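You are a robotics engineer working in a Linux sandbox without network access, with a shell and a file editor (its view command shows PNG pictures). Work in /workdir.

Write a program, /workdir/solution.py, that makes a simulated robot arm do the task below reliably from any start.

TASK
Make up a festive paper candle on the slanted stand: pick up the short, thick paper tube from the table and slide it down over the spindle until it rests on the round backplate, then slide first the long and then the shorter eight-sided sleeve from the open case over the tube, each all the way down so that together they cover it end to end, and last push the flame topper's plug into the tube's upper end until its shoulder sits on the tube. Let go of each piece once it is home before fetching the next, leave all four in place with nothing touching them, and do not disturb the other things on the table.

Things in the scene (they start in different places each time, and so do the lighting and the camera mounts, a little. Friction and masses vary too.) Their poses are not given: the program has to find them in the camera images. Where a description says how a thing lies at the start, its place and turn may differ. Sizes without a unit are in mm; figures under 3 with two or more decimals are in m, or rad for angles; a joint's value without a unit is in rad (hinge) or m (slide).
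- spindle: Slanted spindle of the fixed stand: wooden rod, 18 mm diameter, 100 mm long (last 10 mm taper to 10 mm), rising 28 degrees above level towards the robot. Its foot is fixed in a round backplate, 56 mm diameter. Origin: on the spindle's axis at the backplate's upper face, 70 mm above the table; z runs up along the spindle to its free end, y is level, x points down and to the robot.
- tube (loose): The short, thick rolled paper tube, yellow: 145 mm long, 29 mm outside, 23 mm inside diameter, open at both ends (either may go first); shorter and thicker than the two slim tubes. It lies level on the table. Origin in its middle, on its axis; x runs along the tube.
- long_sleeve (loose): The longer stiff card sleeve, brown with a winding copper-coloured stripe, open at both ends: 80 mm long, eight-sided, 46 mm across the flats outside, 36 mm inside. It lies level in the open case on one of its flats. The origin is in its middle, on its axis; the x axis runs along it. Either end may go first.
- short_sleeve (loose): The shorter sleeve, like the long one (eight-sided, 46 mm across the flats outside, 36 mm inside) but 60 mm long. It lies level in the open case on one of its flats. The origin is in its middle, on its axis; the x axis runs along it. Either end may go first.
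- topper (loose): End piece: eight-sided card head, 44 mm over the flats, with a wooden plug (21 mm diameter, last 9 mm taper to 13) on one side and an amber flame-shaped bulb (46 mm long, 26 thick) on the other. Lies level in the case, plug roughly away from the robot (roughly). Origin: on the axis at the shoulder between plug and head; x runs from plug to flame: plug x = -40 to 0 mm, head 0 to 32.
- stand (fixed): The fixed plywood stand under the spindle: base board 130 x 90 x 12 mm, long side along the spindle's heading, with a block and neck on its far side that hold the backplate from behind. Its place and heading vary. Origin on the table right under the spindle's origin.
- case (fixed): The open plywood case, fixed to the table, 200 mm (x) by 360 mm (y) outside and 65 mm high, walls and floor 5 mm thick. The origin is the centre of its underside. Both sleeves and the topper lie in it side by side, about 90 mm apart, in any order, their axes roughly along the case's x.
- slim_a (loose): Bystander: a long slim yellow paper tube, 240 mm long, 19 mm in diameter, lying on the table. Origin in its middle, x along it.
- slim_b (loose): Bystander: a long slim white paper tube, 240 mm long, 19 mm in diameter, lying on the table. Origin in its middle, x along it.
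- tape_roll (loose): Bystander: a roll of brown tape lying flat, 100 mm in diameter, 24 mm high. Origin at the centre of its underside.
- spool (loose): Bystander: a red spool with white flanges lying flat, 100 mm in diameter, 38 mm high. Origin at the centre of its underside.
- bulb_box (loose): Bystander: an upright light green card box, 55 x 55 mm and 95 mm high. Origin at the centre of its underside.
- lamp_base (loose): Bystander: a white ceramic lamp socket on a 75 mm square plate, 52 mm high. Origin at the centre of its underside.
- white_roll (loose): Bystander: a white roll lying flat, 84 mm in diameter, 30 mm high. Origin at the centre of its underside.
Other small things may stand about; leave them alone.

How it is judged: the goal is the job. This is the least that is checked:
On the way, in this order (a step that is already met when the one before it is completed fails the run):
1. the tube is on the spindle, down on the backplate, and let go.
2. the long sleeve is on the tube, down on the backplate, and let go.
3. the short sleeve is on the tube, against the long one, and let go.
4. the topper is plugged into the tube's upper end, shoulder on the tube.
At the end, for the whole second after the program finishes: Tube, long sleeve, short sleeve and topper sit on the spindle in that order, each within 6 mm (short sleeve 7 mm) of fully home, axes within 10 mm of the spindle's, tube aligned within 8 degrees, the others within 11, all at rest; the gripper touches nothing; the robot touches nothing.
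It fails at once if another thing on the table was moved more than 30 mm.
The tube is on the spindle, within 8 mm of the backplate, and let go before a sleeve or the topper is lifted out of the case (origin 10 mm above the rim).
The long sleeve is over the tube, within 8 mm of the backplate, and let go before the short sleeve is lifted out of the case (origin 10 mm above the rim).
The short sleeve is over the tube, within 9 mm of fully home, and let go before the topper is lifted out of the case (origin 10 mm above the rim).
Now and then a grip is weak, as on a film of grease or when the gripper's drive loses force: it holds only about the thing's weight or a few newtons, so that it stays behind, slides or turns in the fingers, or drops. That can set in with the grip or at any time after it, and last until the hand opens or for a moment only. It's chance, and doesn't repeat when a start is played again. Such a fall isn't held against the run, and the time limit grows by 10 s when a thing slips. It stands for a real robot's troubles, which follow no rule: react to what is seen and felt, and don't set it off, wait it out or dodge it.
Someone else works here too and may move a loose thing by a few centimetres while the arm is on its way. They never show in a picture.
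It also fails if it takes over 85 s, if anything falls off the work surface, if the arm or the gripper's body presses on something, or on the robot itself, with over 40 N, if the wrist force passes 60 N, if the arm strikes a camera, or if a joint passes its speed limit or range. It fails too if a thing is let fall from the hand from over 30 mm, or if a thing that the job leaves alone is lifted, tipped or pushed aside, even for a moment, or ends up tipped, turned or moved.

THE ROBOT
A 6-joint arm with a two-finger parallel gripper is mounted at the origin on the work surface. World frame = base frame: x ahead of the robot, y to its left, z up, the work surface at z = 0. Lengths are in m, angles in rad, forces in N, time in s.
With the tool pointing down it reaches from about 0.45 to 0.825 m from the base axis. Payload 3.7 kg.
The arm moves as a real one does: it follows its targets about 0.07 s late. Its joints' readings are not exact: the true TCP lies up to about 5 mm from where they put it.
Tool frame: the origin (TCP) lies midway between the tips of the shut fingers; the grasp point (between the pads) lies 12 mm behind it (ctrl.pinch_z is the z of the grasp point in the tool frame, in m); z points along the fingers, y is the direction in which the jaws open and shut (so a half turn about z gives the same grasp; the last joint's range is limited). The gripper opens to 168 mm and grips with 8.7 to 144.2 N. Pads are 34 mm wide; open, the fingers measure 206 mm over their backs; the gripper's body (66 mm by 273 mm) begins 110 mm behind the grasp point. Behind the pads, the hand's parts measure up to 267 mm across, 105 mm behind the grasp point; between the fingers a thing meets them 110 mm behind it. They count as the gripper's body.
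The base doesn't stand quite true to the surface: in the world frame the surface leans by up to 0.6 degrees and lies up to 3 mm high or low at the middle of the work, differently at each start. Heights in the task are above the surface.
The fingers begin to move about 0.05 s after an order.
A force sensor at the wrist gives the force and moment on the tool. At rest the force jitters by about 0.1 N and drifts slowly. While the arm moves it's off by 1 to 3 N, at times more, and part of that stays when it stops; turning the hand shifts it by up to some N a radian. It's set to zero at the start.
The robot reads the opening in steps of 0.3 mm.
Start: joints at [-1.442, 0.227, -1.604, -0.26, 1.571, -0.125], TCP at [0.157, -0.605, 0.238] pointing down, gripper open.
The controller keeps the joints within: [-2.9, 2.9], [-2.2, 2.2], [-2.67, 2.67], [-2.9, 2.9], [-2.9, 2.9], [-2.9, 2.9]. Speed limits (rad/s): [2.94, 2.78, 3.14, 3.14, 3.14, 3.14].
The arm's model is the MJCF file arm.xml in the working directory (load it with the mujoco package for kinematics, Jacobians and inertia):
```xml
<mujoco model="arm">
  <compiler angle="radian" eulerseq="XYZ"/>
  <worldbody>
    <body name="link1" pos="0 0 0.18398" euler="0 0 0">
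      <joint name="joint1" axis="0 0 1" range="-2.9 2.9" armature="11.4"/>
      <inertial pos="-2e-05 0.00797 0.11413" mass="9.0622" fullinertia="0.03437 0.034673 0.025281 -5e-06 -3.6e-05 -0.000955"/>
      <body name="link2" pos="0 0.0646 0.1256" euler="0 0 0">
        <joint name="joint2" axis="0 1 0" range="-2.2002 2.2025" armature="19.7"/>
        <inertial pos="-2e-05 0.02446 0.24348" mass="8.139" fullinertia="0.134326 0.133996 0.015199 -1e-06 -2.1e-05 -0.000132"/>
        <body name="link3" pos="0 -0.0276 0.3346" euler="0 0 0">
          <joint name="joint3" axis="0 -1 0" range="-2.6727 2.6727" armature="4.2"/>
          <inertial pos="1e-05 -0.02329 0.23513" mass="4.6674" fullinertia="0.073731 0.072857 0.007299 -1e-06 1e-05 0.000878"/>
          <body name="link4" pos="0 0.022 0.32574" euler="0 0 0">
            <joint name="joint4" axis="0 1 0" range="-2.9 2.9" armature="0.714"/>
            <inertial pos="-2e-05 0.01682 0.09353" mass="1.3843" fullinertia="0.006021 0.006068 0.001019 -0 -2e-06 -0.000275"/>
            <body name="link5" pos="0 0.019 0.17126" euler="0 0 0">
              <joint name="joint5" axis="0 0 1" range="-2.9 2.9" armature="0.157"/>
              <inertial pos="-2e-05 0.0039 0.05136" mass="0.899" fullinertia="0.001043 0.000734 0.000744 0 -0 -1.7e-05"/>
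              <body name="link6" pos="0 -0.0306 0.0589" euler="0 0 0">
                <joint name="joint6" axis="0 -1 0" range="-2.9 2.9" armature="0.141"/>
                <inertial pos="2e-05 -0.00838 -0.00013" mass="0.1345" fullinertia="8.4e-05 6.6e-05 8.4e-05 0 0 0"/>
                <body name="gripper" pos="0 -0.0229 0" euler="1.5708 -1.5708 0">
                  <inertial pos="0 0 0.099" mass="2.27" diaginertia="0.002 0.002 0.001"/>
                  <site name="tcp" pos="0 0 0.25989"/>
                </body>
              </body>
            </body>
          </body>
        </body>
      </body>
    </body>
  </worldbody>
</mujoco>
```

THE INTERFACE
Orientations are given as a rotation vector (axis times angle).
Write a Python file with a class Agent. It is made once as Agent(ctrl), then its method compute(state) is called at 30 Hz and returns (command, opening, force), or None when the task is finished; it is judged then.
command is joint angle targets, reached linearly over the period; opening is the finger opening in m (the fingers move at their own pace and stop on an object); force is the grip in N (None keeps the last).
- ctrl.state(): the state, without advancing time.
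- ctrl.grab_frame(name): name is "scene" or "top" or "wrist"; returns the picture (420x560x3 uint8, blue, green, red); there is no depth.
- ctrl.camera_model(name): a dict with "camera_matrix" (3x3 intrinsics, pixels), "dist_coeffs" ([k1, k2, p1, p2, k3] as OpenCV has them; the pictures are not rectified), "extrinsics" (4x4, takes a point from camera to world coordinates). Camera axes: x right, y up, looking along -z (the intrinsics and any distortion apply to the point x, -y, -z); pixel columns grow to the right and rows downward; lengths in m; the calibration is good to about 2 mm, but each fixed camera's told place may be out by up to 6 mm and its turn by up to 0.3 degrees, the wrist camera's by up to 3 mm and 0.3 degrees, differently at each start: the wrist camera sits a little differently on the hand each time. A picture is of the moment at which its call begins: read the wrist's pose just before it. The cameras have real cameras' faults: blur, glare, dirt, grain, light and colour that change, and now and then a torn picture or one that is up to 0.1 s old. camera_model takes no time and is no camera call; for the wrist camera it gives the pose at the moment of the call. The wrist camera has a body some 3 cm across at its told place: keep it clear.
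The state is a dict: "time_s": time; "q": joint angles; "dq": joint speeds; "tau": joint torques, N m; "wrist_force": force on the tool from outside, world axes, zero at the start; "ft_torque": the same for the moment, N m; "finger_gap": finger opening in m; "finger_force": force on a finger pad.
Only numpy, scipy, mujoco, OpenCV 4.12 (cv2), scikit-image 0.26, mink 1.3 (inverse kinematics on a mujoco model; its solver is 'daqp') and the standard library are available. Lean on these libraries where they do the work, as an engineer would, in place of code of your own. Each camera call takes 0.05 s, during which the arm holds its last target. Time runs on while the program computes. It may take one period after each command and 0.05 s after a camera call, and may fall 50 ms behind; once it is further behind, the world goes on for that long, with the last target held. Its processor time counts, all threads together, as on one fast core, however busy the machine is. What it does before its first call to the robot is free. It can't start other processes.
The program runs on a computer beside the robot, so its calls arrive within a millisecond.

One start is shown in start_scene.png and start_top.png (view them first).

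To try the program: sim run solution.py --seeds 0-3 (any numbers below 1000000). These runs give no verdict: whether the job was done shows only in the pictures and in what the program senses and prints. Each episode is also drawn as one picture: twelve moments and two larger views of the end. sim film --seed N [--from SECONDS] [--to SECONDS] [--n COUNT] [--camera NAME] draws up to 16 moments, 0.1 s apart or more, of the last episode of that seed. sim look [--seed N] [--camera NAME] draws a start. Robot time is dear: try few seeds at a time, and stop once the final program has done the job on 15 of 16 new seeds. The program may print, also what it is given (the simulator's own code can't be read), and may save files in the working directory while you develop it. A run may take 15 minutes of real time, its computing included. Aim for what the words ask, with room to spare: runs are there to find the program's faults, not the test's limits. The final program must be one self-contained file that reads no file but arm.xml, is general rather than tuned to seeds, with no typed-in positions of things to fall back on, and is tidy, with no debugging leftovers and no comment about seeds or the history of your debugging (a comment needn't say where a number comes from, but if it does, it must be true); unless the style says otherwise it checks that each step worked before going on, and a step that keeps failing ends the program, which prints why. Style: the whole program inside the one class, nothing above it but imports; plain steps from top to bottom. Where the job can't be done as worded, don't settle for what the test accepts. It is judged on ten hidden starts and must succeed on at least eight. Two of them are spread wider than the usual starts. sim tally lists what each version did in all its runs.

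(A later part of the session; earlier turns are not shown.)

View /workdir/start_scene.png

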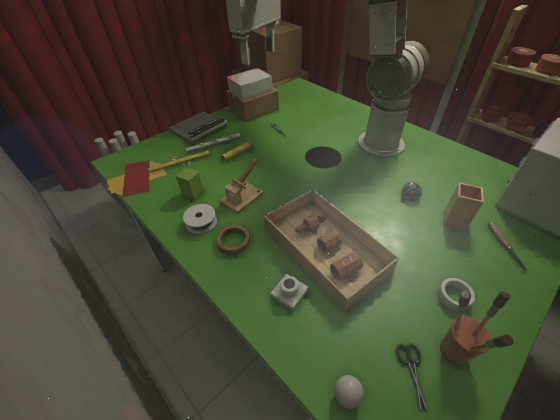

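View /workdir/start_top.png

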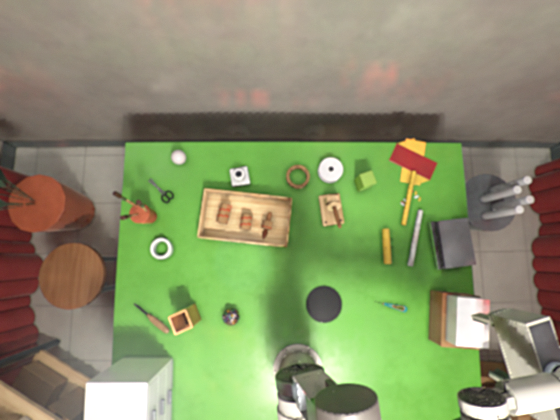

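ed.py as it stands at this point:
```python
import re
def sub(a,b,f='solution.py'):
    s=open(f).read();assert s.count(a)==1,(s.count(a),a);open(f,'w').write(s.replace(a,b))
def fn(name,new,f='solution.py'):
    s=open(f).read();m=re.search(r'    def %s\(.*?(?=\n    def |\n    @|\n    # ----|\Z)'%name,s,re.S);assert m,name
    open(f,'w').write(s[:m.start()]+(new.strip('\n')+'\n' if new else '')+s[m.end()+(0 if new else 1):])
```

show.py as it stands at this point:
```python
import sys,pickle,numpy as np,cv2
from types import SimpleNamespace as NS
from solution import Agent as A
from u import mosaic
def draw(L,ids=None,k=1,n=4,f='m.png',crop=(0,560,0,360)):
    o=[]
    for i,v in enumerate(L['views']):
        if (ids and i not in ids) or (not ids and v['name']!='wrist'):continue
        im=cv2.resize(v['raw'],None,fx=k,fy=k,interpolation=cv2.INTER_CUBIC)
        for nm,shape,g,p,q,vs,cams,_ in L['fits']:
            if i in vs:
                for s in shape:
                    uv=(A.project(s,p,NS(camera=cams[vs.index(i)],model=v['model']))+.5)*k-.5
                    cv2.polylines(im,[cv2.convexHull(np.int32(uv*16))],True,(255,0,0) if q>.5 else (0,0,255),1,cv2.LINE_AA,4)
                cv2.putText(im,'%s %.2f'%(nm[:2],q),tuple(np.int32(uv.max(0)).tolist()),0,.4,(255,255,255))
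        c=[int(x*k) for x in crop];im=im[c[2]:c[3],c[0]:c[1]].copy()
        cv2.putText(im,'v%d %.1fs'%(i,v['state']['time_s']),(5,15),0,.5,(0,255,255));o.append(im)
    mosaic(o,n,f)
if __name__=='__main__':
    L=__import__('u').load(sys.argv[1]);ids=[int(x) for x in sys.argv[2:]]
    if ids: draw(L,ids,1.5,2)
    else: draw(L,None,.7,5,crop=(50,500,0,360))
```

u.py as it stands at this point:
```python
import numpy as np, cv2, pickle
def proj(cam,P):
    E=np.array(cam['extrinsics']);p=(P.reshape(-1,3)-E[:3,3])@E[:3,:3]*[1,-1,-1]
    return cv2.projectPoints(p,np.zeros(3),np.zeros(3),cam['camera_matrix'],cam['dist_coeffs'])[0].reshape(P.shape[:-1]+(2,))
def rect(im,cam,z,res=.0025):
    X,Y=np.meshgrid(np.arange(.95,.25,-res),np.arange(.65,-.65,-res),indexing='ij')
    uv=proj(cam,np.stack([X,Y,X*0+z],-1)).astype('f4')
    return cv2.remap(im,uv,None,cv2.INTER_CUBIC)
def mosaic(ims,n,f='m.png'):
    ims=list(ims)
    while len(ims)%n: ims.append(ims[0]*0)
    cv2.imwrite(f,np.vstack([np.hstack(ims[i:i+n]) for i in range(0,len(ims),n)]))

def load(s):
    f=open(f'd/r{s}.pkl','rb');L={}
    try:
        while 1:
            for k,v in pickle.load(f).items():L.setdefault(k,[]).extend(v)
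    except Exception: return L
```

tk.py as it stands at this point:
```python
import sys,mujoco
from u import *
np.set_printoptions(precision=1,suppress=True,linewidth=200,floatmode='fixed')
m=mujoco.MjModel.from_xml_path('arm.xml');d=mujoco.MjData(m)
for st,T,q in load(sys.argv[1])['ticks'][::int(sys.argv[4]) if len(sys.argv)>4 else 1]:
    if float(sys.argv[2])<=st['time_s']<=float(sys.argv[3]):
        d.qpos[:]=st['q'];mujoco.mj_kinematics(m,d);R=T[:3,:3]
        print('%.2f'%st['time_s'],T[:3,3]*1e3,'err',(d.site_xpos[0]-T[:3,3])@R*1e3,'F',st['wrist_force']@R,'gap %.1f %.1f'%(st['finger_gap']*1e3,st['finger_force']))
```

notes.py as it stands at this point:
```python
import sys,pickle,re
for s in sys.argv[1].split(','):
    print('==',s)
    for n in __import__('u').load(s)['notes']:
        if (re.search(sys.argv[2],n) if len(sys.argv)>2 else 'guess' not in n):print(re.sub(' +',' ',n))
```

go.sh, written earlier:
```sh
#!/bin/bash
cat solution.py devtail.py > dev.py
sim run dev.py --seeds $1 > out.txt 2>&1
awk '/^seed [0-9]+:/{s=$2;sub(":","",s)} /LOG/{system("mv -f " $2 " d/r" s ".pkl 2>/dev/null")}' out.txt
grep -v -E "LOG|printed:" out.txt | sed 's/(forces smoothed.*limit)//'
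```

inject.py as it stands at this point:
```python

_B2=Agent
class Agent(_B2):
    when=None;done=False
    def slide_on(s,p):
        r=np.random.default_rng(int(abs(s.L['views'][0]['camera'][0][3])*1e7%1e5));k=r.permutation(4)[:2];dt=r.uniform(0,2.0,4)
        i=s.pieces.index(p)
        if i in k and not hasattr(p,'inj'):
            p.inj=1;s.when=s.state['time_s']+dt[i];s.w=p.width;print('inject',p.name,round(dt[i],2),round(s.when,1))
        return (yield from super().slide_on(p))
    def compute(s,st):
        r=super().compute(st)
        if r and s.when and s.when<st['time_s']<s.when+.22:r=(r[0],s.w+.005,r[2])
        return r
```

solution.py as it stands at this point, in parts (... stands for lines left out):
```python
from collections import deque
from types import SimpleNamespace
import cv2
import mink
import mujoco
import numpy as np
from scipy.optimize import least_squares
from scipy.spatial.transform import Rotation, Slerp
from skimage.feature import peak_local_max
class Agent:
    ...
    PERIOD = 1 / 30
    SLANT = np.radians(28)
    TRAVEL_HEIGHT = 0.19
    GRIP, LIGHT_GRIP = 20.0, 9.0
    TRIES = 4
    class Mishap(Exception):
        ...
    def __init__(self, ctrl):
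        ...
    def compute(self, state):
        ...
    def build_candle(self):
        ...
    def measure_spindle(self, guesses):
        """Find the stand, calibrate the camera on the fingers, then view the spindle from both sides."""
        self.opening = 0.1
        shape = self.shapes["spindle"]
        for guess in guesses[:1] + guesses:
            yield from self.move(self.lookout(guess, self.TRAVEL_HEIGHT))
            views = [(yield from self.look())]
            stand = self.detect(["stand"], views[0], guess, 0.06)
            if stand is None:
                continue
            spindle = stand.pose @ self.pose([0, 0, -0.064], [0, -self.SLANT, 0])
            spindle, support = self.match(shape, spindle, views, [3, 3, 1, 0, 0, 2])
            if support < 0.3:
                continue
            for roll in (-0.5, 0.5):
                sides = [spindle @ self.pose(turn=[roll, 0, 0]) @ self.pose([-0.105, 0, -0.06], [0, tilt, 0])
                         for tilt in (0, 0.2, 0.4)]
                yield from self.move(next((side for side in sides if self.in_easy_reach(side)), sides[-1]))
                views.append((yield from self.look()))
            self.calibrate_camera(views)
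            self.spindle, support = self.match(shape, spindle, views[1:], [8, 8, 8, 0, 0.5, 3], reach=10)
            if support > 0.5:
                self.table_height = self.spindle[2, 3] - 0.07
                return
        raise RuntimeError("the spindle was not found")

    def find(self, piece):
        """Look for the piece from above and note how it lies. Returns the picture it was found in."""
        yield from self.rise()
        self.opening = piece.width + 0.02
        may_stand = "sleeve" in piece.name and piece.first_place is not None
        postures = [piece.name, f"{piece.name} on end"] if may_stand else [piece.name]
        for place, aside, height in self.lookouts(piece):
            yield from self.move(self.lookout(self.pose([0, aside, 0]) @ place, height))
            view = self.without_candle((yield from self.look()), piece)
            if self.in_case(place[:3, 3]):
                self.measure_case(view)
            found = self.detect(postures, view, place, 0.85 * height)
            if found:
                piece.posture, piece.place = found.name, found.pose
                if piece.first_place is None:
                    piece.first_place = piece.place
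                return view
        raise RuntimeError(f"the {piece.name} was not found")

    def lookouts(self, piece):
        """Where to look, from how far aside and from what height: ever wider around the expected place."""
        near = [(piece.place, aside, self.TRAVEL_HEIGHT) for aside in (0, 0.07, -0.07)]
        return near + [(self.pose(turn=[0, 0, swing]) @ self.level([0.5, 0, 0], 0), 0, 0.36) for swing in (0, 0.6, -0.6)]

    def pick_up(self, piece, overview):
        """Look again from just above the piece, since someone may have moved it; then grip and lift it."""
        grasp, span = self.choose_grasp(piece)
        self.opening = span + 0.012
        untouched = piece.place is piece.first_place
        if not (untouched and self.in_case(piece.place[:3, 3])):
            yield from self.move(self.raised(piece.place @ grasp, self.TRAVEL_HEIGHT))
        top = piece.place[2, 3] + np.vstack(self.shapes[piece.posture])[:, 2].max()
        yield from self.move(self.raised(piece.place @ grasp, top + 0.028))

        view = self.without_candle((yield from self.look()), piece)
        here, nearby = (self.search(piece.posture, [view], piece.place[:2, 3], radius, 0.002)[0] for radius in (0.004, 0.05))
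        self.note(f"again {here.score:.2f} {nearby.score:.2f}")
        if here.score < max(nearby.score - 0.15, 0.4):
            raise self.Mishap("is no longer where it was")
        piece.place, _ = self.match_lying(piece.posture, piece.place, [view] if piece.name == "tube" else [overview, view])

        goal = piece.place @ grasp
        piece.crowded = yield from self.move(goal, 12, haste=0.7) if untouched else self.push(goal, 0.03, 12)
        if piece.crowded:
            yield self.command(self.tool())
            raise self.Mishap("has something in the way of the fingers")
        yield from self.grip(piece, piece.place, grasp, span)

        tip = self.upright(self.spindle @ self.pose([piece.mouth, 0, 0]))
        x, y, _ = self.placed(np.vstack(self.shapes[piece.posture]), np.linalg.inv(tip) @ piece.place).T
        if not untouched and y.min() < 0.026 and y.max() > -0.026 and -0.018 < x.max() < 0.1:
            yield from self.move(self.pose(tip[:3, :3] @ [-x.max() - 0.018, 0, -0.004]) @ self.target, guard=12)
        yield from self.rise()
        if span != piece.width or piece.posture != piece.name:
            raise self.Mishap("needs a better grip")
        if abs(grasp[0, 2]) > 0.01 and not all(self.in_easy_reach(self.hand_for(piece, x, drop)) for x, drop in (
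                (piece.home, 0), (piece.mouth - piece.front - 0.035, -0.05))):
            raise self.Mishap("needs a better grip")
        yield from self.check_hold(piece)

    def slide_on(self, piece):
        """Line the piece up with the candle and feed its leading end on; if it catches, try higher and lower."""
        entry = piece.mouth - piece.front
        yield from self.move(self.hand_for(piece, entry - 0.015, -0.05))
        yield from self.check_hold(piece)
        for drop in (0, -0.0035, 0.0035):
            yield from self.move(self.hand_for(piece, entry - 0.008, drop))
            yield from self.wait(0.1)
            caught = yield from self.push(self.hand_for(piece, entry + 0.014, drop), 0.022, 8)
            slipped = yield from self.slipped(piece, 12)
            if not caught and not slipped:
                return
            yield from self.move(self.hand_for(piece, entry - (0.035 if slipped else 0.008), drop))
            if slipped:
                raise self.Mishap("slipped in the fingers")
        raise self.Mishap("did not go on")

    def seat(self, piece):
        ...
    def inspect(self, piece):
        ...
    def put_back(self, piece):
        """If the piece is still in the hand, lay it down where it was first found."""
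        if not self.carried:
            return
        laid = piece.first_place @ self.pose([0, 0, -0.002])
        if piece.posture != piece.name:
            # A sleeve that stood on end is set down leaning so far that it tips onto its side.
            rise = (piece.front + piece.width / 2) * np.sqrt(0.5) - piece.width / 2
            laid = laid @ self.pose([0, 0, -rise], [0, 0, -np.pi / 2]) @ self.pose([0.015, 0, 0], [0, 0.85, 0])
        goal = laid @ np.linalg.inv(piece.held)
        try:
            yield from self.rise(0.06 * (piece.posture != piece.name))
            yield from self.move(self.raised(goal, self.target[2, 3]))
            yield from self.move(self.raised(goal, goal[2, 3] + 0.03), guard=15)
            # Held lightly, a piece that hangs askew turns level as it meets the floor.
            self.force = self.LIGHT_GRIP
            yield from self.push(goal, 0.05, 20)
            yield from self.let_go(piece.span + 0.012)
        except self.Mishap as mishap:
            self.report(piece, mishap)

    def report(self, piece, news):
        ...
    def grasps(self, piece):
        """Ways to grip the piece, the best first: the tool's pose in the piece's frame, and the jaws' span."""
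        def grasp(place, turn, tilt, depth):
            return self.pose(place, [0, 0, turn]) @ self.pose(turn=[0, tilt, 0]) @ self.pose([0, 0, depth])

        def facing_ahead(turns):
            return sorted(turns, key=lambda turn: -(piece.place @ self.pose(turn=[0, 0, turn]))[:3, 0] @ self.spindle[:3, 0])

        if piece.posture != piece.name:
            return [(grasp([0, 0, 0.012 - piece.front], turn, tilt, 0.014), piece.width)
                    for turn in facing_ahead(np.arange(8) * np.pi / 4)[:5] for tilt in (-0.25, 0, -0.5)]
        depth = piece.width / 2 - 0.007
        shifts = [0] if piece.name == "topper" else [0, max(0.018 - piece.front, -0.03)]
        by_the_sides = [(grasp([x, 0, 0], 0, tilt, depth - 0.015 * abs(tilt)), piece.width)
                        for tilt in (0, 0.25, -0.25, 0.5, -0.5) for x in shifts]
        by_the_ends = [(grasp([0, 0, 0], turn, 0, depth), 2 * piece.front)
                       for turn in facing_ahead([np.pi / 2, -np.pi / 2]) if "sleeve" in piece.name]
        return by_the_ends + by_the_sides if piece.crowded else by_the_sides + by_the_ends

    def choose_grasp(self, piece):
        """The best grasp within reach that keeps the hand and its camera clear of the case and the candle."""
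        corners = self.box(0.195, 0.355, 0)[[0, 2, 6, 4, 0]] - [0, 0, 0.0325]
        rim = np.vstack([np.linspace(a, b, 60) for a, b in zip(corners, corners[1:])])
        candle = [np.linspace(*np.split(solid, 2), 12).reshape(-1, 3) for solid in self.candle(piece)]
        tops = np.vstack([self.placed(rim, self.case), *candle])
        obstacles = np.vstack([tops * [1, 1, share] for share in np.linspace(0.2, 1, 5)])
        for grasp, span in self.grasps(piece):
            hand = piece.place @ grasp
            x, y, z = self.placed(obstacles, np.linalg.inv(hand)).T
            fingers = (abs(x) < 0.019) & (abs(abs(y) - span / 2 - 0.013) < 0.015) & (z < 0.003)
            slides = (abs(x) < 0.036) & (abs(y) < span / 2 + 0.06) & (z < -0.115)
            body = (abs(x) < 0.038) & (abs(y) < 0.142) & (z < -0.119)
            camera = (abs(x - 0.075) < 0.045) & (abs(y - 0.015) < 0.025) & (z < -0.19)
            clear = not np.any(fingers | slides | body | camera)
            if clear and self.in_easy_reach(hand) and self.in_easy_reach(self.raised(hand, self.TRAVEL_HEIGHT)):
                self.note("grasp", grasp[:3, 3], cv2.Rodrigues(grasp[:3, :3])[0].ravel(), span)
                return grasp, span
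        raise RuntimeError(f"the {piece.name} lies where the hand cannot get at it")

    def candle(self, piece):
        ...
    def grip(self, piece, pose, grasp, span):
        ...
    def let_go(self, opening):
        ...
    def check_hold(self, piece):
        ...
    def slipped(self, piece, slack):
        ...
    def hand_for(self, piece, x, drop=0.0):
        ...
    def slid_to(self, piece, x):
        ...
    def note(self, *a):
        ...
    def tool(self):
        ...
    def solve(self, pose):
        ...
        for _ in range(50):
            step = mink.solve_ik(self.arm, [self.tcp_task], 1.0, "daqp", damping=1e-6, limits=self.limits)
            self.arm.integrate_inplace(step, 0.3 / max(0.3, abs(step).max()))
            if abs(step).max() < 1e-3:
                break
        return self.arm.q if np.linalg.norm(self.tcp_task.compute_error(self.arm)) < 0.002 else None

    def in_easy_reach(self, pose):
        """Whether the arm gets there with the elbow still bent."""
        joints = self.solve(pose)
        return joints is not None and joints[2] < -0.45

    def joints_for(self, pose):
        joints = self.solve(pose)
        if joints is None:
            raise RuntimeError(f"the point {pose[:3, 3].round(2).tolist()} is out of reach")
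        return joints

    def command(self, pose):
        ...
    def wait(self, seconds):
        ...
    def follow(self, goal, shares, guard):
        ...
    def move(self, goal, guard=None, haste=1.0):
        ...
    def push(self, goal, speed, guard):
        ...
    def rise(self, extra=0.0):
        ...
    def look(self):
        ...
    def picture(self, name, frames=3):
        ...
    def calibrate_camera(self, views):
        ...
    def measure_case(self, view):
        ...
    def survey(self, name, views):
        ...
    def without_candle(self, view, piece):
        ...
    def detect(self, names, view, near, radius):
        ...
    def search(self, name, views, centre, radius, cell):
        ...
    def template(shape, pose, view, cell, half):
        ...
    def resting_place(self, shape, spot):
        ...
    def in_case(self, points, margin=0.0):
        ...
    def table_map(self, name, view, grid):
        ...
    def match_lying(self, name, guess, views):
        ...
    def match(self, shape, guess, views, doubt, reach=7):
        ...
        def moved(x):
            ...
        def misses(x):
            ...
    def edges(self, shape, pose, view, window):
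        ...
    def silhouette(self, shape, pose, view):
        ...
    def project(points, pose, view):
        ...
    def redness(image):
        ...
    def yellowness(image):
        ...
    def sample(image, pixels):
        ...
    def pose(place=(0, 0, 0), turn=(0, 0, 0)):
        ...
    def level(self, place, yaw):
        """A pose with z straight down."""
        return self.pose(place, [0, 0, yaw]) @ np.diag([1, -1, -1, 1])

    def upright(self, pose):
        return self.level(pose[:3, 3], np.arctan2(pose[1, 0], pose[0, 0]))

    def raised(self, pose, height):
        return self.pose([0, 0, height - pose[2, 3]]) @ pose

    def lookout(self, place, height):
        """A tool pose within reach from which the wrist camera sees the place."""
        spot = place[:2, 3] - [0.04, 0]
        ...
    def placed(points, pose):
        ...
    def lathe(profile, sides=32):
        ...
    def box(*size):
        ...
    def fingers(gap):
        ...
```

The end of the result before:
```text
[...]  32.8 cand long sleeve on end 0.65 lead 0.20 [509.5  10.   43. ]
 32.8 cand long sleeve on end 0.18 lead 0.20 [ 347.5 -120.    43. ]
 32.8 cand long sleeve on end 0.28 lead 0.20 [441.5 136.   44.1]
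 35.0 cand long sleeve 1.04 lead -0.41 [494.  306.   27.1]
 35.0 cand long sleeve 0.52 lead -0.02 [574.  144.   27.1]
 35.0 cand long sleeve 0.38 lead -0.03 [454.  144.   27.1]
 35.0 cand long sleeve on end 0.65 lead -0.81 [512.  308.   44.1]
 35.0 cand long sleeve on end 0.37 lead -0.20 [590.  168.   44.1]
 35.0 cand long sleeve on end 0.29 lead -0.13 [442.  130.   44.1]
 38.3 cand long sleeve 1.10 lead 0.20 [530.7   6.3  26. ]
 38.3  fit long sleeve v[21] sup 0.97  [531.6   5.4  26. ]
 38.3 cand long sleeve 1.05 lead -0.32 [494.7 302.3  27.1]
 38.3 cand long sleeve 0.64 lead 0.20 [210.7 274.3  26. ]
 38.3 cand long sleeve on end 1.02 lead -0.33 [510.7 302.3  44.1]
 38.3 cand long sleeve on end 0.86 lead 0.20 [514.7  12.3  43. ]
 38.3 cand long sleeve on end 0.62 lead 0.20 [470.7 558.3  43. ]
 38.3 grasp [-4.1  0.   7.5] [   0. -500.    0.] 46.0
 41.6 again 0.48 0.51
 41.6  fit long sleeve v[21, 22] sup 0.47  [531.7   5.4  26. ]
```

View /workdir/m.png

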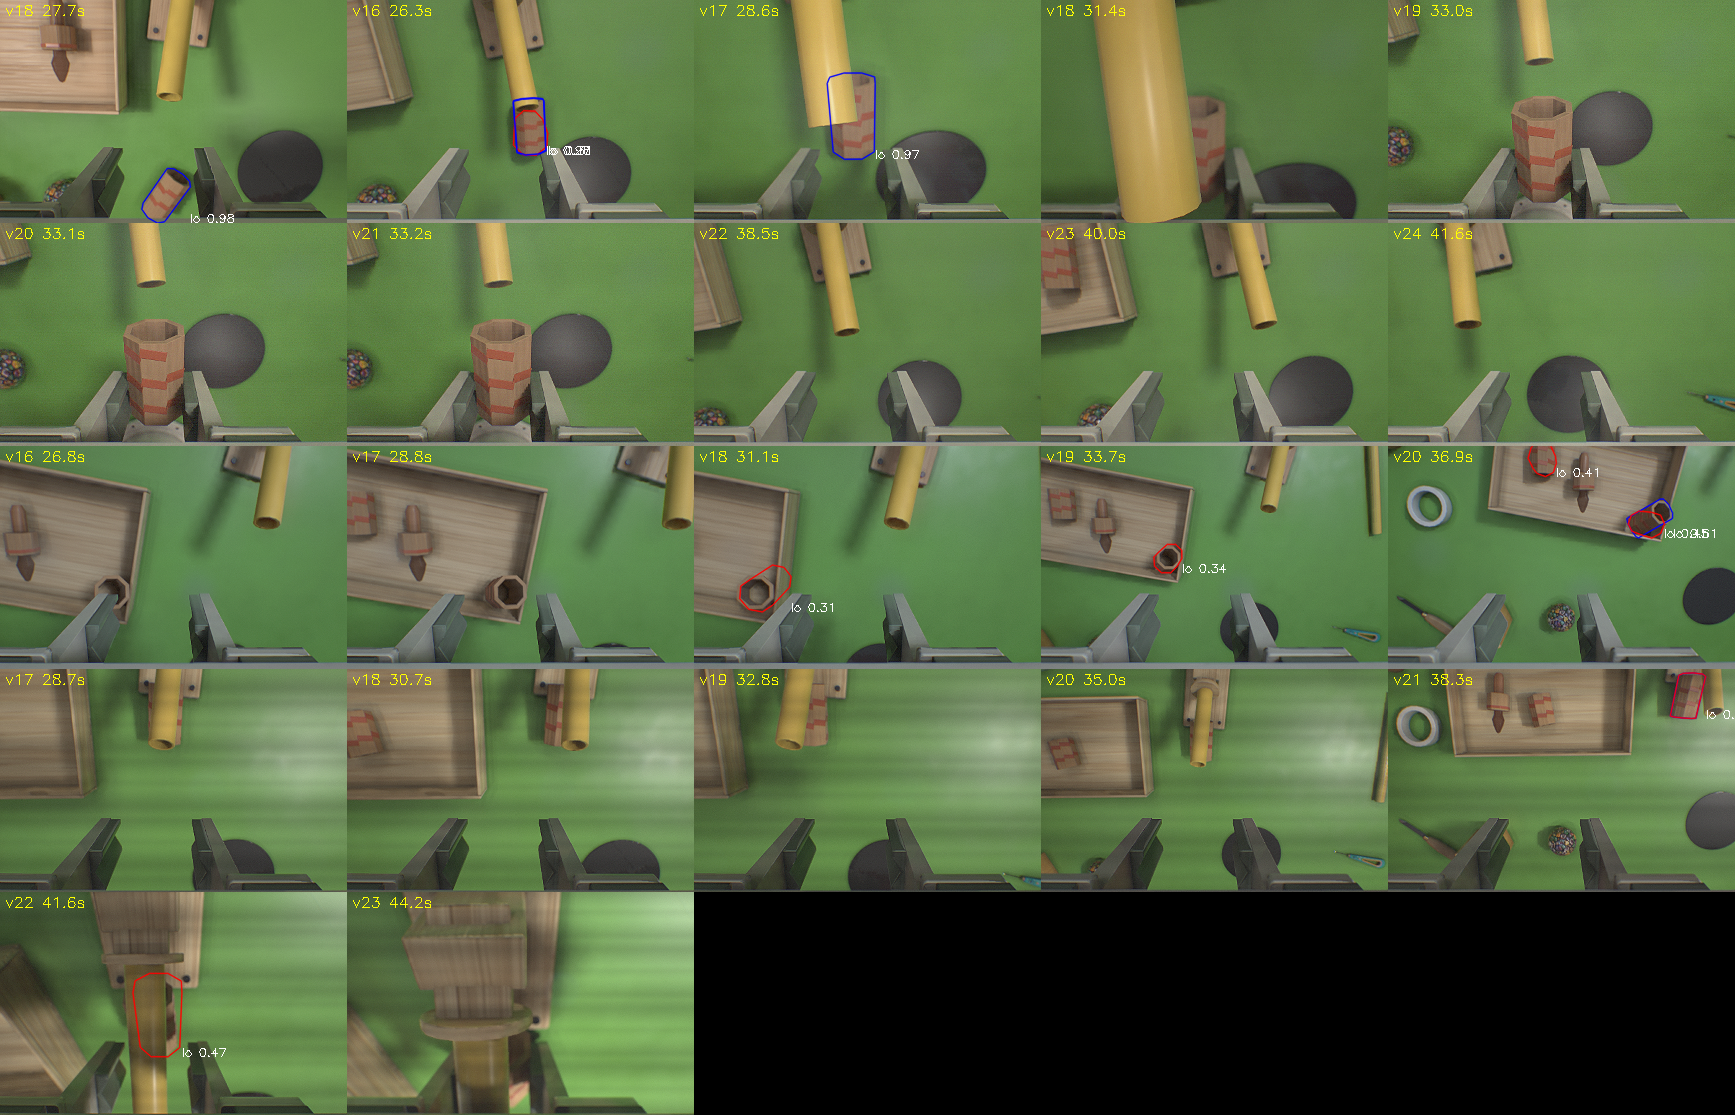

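```bash
cd /workdir; python - <<'E'
from ed import *
sub('''            yield from self.move(self.pose(tip[:3, :3] @ [-x.max() - 0.018, 0, -0.004]) @ self.target, guard=12)
        yield from self.rise()
''','''            out = -self.spindle[:3, 0] * (x.max() + 0.018) / np.cos(self.SLANT)
            yield from self.move(self.pose(out) @ self.target, guard=12, haste=0.7)
        yield from self.rise()
        if not untouched:
            piece.gripped_view = yield from self.look()
''')
sub('''            yield from self.let_go(piece.span + 0.012)
''','''            yield from self.let_go(piece.span + 0.012)
            piece.place = piece.first_place
''')
sub('self.pose([0, aside, 0]) @ place','self.pose(aside) @ place')
sub('for aside in (0, 0.07, -0.07)]','for aside in ([0, 0, 0], [0.03, 0.13, 0], [0.03, -0.13, 0])]')
sub('''        return near + [(self.pose(turn=[0, 0, swing]) @ self.level([0.5, 0, 0], 0), 0, 0.36) for swing in (0, 0.6, -0.6)]''',
'''        sweep = [(self.pose(turn=[0, 0, swing]) @ self.pose([0.55, 0, 0]), [0, 0, 0], 0.36) for swing in (0, 0.6, -0.6)]
        return near + sweep''')
sub('self.hand_for(piece, entry - 0.015, -0.05))\n','self.hand_for(piece, entry - 0.015, -0.05), haste=0.8)\n')
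sub("k=r.permutation(4)[:2]","k=r.permutation(4)[:2];k=[min([x for x in k if x in(1,2)] or k)]",'inject.py')
E
time ./go.sh 14,16,18-23 inject.py
```

```text
seed 14: ran (80.78 s, 5.61 s of it while the program computed)
  peaks : {'wrist_N': 19.24, 'joint_speed': 0.65}
    18.7 s: the tube is home.
    inject long sleeve 0.56 25.4
    25.8 s: the long sleeve fell out of the fingers.
    34.8 s: the long sleeve needs a better grip.
    54.2 s: the long sleeve is home.
    66.9 s: the short sleeve is home.
    79.3 s: the topper is home.
seed 16: ran (75.7 s, 4.32 s of it while the program computed)
  peaks : {'wrist_N': 18.88, 'joint_speed': 0.59}; upsets: ['tube was moved 20 mm at 1.7 s']
    18.9 s: the tube is home.
    inject long sleeve 1.87 26.7
    27.1 s: the long sleeve fell out of the fingers.
    42.9 s: the long sleeve is home.
    54.6 s: the short sleeve is home.
    60.1 s: the topper fell out of the fingers.
    74.2 s: the topper is home.
seed 18: ran (30.27 s, 3.02 s of it while the program computed)
  peaks : {'wrist_N': 8.62, 'joint_speed': 0.59}; upsets: ['tube was moved 35 mm at 7.3 s']
    19.0 s: the tube is home.
    inject long sleeve 0.79 26.4
    26.8 s: the long sleeve fell out of the fingers.
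    Stopped: the long sleeve lies where the hand cannot get at it.
seed 19: ran (42.66 s, 3.24 s of it while the program computed)
  peaks : {'wrist_N': 16.83, 'joint_speed': 0.63}
    19.3 s: the tube is home.
    31.6 s: the long sleeve is home.
    inject short sleeve 0.96 38.5
    38.9 s: the short sleeve slipped in the fingers.
    38.9 s: the short sleeve fell out of the fingers.
    Stopped: the short sleeve lies where the hand cannot get at it.
seed 20: ran (81.57 s, 5.73 s of it while the program computed)
  peaks : {'wrist_N': 18.23, 'joint_speed': 0.6}; upsets: ['tube was moved 26 mm at 2.0 s']
    18.6 s: the tube is home.
    31.6 s: the long sleeve is home.
    inject short sleeve 0.01 37.4
    37.8 s: the short sleeve fell out of the fingers.
    45.1 s: the short sleeve needs a better grip.
    68.3 s: the short sleeve is home.
    80.1 s: the topper is home.
seed 21: ran (44.48 s, 3.51 s of it while the program computed)
  peaks : {'wrist_N': 18.16, 'joint_speed': 0.58}
    18.4 s: the tube is home.
    30.9 s: the long sleeve is home.
    inject short sleeve 1.6 38.3
    38.7 s: the short sleeve fell out of the fingers.
    Stopped: the short sleeve lies where the hand cannot get at it.
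seed 22: ran (72.03 s, 4.29 s of it while the program computed)
  peaks : {'wrist_N': 22.25, 'joint_speed': 0.55}
    inject tube 0.34 12.8
    13.2 s: the tube fell out of the fingers.
    26.4 s: the tube is home.
    39.2 s: the long sleeve is home.
    51.0 s: the short sleeve is home.
    56.6 s: the topper fell out of the fingers.
    70.6 s: the topper is home.
seed 23: ran (66.43 s, 3.23 s of it while the program computed)
  peaks : {'wrist_N': 19.88, 'joint_speed': 0.57}; upsets: ['tube was moved 27 mm at 1.8 s']
    19.3 s: the tube is home.
    inject long sleeve 0.99 26.4
    26.8 s: the long sleeve fell out of the fingers.
    41.1 s: the long sleeve is home.
    53.1 s: the short sleeve is home.
    65.0 s: the topper is home.
seed 14 drawn, picture: /workdir/pics/film_61_14.png
seed 16 drawn, picture: /workdir/pics/film_61_16.png
seed 18 drawn, picture: /workdir/pics/film_61_18.png
seed 19 drawn, picture: /workdir/pics/film_61_19.png
seed 20 drawn, picture: /workdir/pics/film_61_20.png
seed 21 drawn, picture: /workdir/pics/film_61_21.png
seed 22 drawn, picture: /workdir/pics/film_61_22.png
seed 23 drawn, picture: /workdir/pics/film_61_23.png
8 run

real	5m6.756s
user	0m0.060s
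sys	0m0.047s
```

```bash
cd /workdir; cat > seg.py <<'E'
from show import *;from u import load
import re
o=[]
for s,a,b in (map(float,x.split(':')) for x in sys.argv[1:]):
    L=load(int(s));print('==',s)
    for n in L['notes']:
        if a<float(n[:5])<b and not re.search(r'guess|fit case|cand.* 0\.[0-5]\d lead',n):print(re.sub(r'\[[^\]]*\] \[[^\]]*\] at','',n))
    for i,v in enumerate(L['views']):
        if a<v['state']['time_s']<b: draw(L,[i],.62,1,'t.png');o.append(cv2.imread('t.png'))
mosaic(o,5)
E
python seg.py 14:26:45 18:27:31 19:39:43 21:39:45 20:38:59 16:60:65 22:56.6:61; python tk.py 16 58.8 60.2 4| sed 's/err.*F/F/';python tk.py 22 55.2 56.7 4| sed 's/err.*F/F/'
```

View /workdir/m.png

```text
== 14.0
 26.9 cand long sleeve 1.90 lead 0.20 [394.9 140.6  22.7]
 26.9  fit long sleeve v[16] sup 0.97  [394.  140.2  22.7]
 26.9 cand long sleeve on end 1.14 lead 0.20 [386.9 130.6  39.7]
 26.9  fit long sleeve on end v[16] sup 0.33  [385.3 130.7  39.7]
 26.9 grasp [ 0.  0. 16.] [    0.      0.  -1570.8] 80.0
 30.3 again 1.90 1.90
 30.3  fit long sleeve v[16, 17] sup 0.90  [393.6 141.   22.7]
 40.4 cand long sleeve 1.31 lead 0.20 [479.7 286.3  23.7]
 40.4  fit long sleeve v[20] sup 0.89  [480.2 286.4  23.7]
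 40.4 cand long sleeve on end 0.92 lead -0.15 [471.7 286.3  40.7]
 40.4 cand long sleeve on end 0.65 lead -0.47 [455.7 368.3  40.7]
 40.4 cand long sleeve on end 0.67 lead -0.59 [473.7 470.3  40.7]
 40.4 grasp [ 0.  0. 16.] [0. 0. 0.] 46.0
 43.4 again 1.31 1.31
 43.4  fit long sleeve v[20, 21] sup 0.81  [480.8 286.7  23.7]
== 18.0
 28.1 cand long sleeve 1.33 lead 0.20 [516.1  45.3  24.6]
 28.1  fit long sleeve v[16] sup 0.98  [515.5  45.6  24.6]
 28.1 cand long sleeve on end 0.98 lead 0.20 [502.1  43.3  41.6]
 28.1  fit long sleeve on end v[16] sup 0.26  [503.1  43.2  41.6]
== 19.0
 40.2 cand short sleeve 1.26 lead 0.20 [525.   40.3  22.6]
 40.2  fit short sleeve v[26] sup 0.98  [525.2  42.1  22.6]
 40.2 cand short sleeve on end 1.01 lead 0.20 [531.   38.3  29.6]
 40.2  fit short sleeve on end v[26] sup 0.44  [531.3  40.2  29.6]
== 21.0
 42.6 cand short sleeve 1.48 lead 0.20 [502.1   8.8  25.7]
 42.6  fit short sleeve v[25] sup 0.98  [503.5   8.1  25.7]
 42.6 cand short sleeve on end 1.02 lead 0.20 [498.1  10.8  32.7]
 42.6  fit short sleeve on end v[25] sup 0.31  [497.7  10.9  32.7]
 42.6 cand short sleeve on end 0.82 lead -0.12 [578.1 162.8  33.5]
== 20.0
 38.5 cand short sleeve 1.00 lead 0.46 [415.3 174.2  24. ]
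 38.5  fit short sleeve v[23] sup 0.39  [414.5 173.3  24. ]
 38.5 cand short sleeve 0.68 lead -0.76 [503.3  98.2  24. ]
 38.5 cand short sleeve 0.60 lead -0.72 [449.3  86.2  24. ]
 38.5 cand short sleeve on end 1.36 lead 0.83 [423.3 174.2  31. ]
 38.5  fit short sleeve on end v[23] sup 0.93  [423.1 173.3  31. ]
 38.5 grasp [-3.5  0.  -4.4] [   0. -250.    0.] 46.0
 41.3 again 1.26 1.26
 41.3  fit short sleeve on end v[23, 24] sup 0.96  [423.5 173.3  31. ]
 52.9 cand short sleeve 1.21 lead 0.68 [481.6 171.9  23.8]
 52.9  fit short sleeve v[27] sup 0.90  [482.7 172.5  23.8]
 52.9 cand short sleeve 0.63 lead -0.72 [449.6  87.9  23.8]
 52.9 cand short sleeve 0.62 lead -0.82 [501.6 103.9  23.8]
 52.9 cand short sleeve on end 0.84 lead 0.31 [483.6 183.9  30.8]
 52.9  fit short sleeve on end v[27] sup 0.40  [484.8 182.4  30.8]
 52.9 grasp [ 0.  0. 16.] [0. 0. 0.] 46.0
 56.7 again 1.28 1.29
 56.7  fit short sleeve v[27, 28] sup 0.84  [483.8 172.5  23.8]
== 16.0
 61.6 cand topper 1.45 lead 0.20 [522.7 392.3  27.6]
 61.6  fit topper v[35] sup 0.70  [521.1 393.3  27.6]
 61.6 grasp [ 0.  0. 15.] [0. 0. 0.] 44.0
 63.6 again 1.51 1.51
 63.6  fit topper v[35, 36] sup 0.59  [522.1 393.6  27.6]
== 22.0
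 58.0 cand topper 1.41 lead 0.20 [519.2 213.2  22.5]
 58.0  fit topper v[34] sup 0.52  [518.9 213.   22.5]
 58.0 grasp [ 0.  0. 15.] [0. 0. 0.] 44.0
 60.2 again 1.40 1.39
 60.2  fit topper v[34, 35] sup 0.57  [519.6 213.4  22.5]
58.85 [522.4 395.4  21.5] F [ 1.0 -1.5  0.3] gap 55.9 0.0
58.98 [522.6 395.4  12.9] F [ 1.4 -1.2  1.5] gap 55.9 0.0
59.12 [522.6 395.5  11.2] F [ 1.2 -1.4  1.0] gap 55.9 0.0
59.25 [522.6 395.5  11.2] F [ 1.7 -1.6 -0.1] gap 55.9 0.0
59.38 [522.6 395.5  11.2] F [ 1.6 -1.4 -0.1] gap 48.7 0.0
59.52 [522.6 395.5  11.2] F [ 1.7 -1.6  0.2] gap 43.8 20.0
59.80 [522.6 395.5  13.1] F [ 1.6 -1.1  0.0] gap 44.0 5.8
59.93 [522.6 395.5  29.7] F [ 1.5 -1.8  3.2] gap 44.0 5.8
60.07 [522.6 395.5  65.8] F [ 1.6 -1.8  1.9] gap 43.0 0.0
60.20 [522.6 395.5  70.2] F [  2.9  -2.8 -11.6] gap 6.0 0.0
55.31 [519.8 213.9  15.1] F [1.6 0.8 0.6] gap 55.9 0.0
55.44 [519.9 214.0   8.5] F [1.0 1.3 1.0] gap 55.9 0.0
55.58 [519.9 214.0   7.8] F [1.2 0.6 0.6] gap 55.9 0.0
55.71 [519.9 214.0   7.8] F [ 1.3  0.5 -0.3] gap 55.9 0.0
55.84 [519.9 214.0   7.8] F [ 1.2 -1.3 -0.5] gap 44.0 0.6
55.98 [519.9 214.0   7.8] F [ 1.1  0.4 -0.7] gap 43.8 20.0
56.26 [519.9 214.0  12.0] F [1.5 0.8 0.3] gap 44.0 1.5
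56.39 [519.9 214.0  34.1] F [1.2 1.2 3.7] gap 44.0 1.5
56.52 [519.9 214.0  74.8] F [1.3 1.5 2.5] gap 36.5 0.0
56.66 [519.9 214.0  79.4] F [  3.5  -0.2 -13.1] gap 3.9 0.0
```

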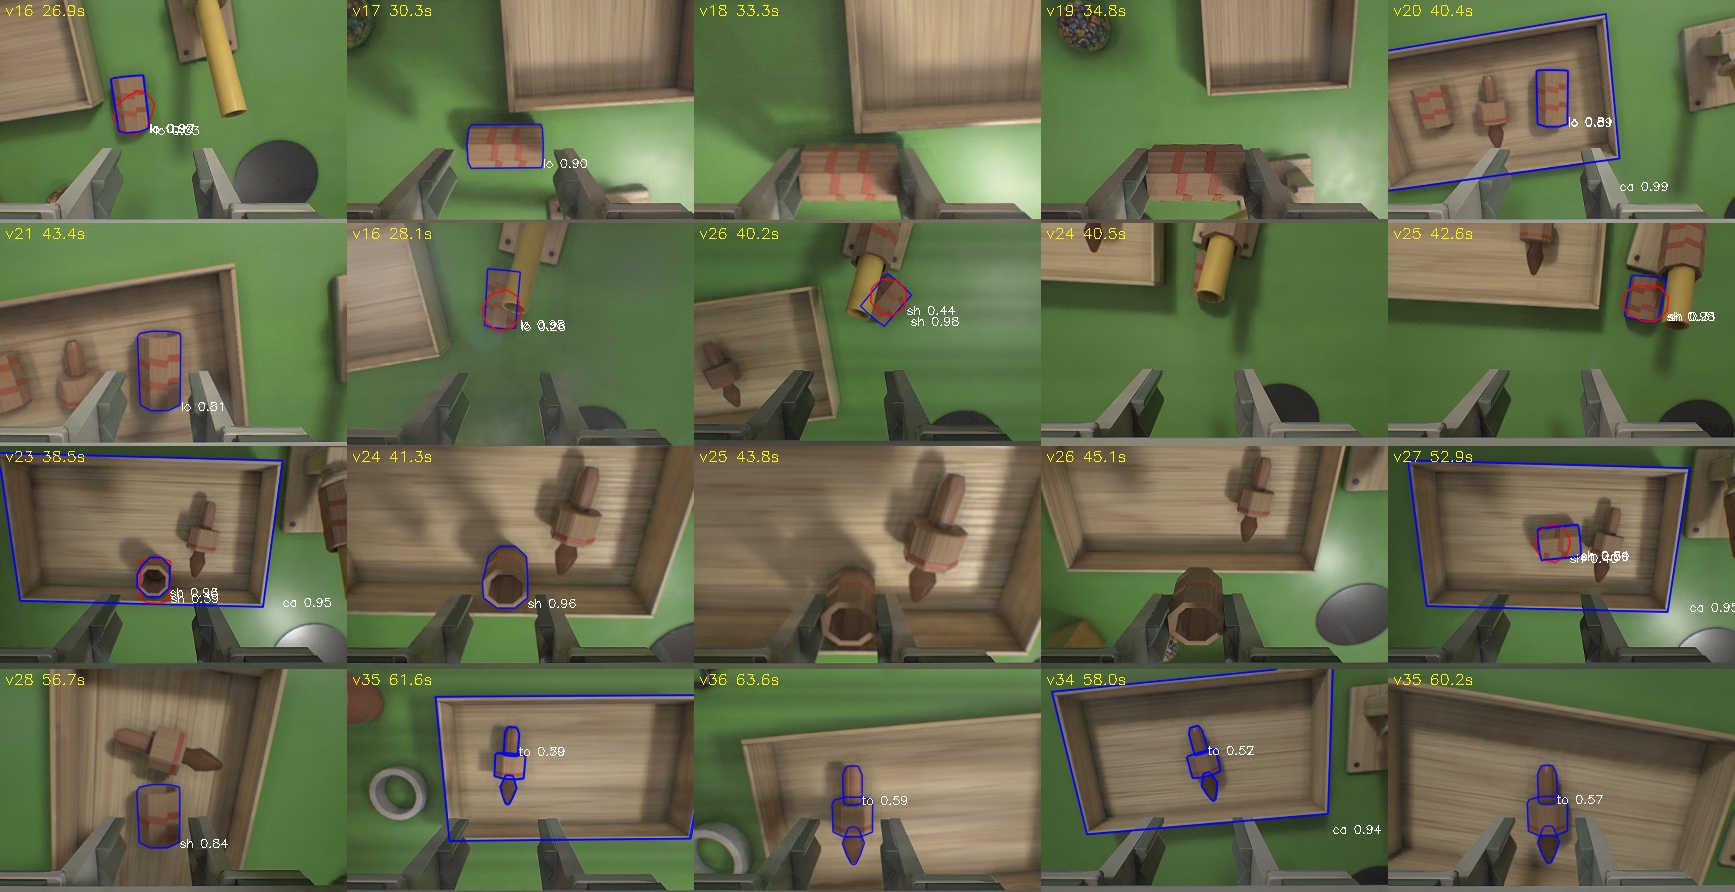

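```bash
cd /workdir; python - <<'E'
from ed import *
sub('''    def raised(''','''    def backed(self, pose, height):
        """The tool pose drawn back along the fingers to the given height."""
        return pose @ self.pose([0, 0, (height - pose[2, 3]) / pose[2, 2]])

    def raised(''')
sub('self.raised(piece.place @ grasp, self.TRAVEL_HEIGHT)','self.backed(piece.place @ grasp, self.TRAVEL_HEIGHT)')
sub('self.raised(piece.place @ grasp, top','self.backed(piece.place @ grasp, top')
sub('self.raised(hand, self.TRAVEL_HEIGHT)','self.backed(hand, self.TRAVEL_HEIGHT)')
sub('''        if not untouched and y.min() < 0.026 and y.max() > -0.026 and -0.018 < x.max() < 0.1:
''','''        under_candle = y.min() < 0.026 and y.max() > -0.026 and -0.018 < x.max() < 0.1
        if under_candle and self.target[:3, 0] @ tip[:3, 0] > 0.75:
''')
sub('''        yield from self.rise()
        if not untouched:''','''        yield from self.move(self.backed(self.target, self.TRAVEL_HEIGHT), haste=0.9 if untouched else 0.7)
        if not untouched:''')
sub('''        by_the_ends = [(grasp([0, 0, 0], turn, 0, depth), 2 * piece.front)
                       for turn in facing_ahead([np.pi / 2, -np.pi / 2]) if "sleeve" in piece.name]''','''        by_the_ends = [(grasp([0, 0, z], turn, tilt, 0.01), 2 * piece.front)
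                       for tilt, z in ((0, 0.004), (-0.4, 0), (-0.7, -0.008))
                       for turn in facing_ahead([np.pi / 2, -np.pi / 2]) if "sleeve" in piece.name]''')
sub('for tilt in (-0.25, 0, -0.5)]','for tilt in (-0.25, 0, -0.6)]')
fn('in_easy_reach','''
    def in_easy_reach(self, pose):
        """Whether the arm gets there with the elbow still bent and the wrist clear of the base."""
        joints = self.solve(pose)
        wrist = self.arm.data.body("link4").xpos
        return joints is not None and joints[2] < -0.45 and (wrist[2] > 0.4 or np.linalg.norm(wrist[:2]) > 0.175)
''')
sub('''            yield from self.let_go(piece.span + 0.012)
''','''            yield from self.let_go(piece.span + 0.012)
            piece.crowded = False
''')
sub("            piece.crowded = False\n            piece.place = piece.first_place","            piece.place = piece.first_place")
E
time ./go.sh 18,19,21,24,25 inject.py; python notes.py 18,19,21,24,25 grasp | grep -v "\[0. 0. 0.\]"
```

```text
seed 18: stopped at 85.00 s: out of time (85.0 s, 7.74 s of it while the program computed)
  peaks : {'wrist_N': 21.03, 'joint_speed': 0.59}; upsets: ['tube was moved 35 mm at 7.3 s']
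    19.0 s: the tube is home.
    inject long sleeve 0.79 26.4
    26.9 s: the long sleeve fell out of the fingers.
    36.1 s: the long sleeve needs a better grip.
    55.5 s: the long sleeve is home.
    63.8 s: the short sleeve slipped in the fingers.
    82.2 s: the short sleeve is home.
seed 19: ran (42.45 s, 2.75 s of it while the program computed)
  peaks : {'wrist_N': 15.75, 'joint_speed': 0.63}
    19.3 s: the tube is home.
    31.8 s: the long sleeve is home.
    inject short sleeve 0.96 38.7
    39.1 s: the short sleeve fell out of the fingers.
    Stopped: the short sleeve lies where the hand cannot get at it.
seed 21: ran (74.6 s, 4.28 s of it while the program computed)
  peaks : {'wrist_N': 18.31, 'joint_speed': 0.58}
    18.6 s: the tube is home.
    31.2 s: the long sleeve is home.
    36.5 s: the short sleeve fell out of the fingers.
    inject short sleeve 1.6 47.0
    47.0 s: the short sleeve slipped in the fingers.
    47.4 s: the short sleeve fell out of the fingers.
    61.3 s: the short sleeve is home.
    73.2 s: the topper is home.
seed 24: ran (68.24 s, 3.74 s of it while the program computed)
  peaks : {'wrist_N': 19.83, 'joint_speed': 0.5}; upsets: ['tube was moved 35 mm at 1.8 s']
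    18.4 s: the tube is home.
    31.6 s: the long sleeve is home.
    inject short sleeve 1.02 38.7
    39.1 s: the short sleeve fell out of the fingers.
    53.7 s: the short sleeve is home.
    66.8 s: the topper is home.
seed 25: ran (68.83 s, 4.42 s of it while the program computed)
  peaks : {'wrist_N': 20.72, 'joint_speed': 0.6}
    19.4 s: the tube is home.
    inject long sleeve 0.99 26.9
    27.4 s: the long sleeve fell out of the fingers.
    42.5 s: the long sleeve is home.
    55.2 s: the short sleeve is home.
    67.4 s: the topper is home.
seed 18 drawn, picture: /workdir/pics/film_66_18.png
seed 19 drawn, picture: /workdir/pics/film_66_19.png
seed 21 drawn, picture: /workdir/pics/film_66_21.png
seed 24 drawn, picture: /workdir/pics/film_66_24.png
seed 25 drawn, picture: /workdir/pics/film_66_25.png
5 run
== 18
 28.1 grasp [-0. 6.4 -0.4] [ -547.7 -547.7 -1500.5] 80.0
== 19
== 21
 48.6 grasp [-3. 0. 11.9] [ 0. -250. 0.] 46.0
== 24
== 25

real	3m30.748s
user	0m0.060s
sys	0m0.049s
```

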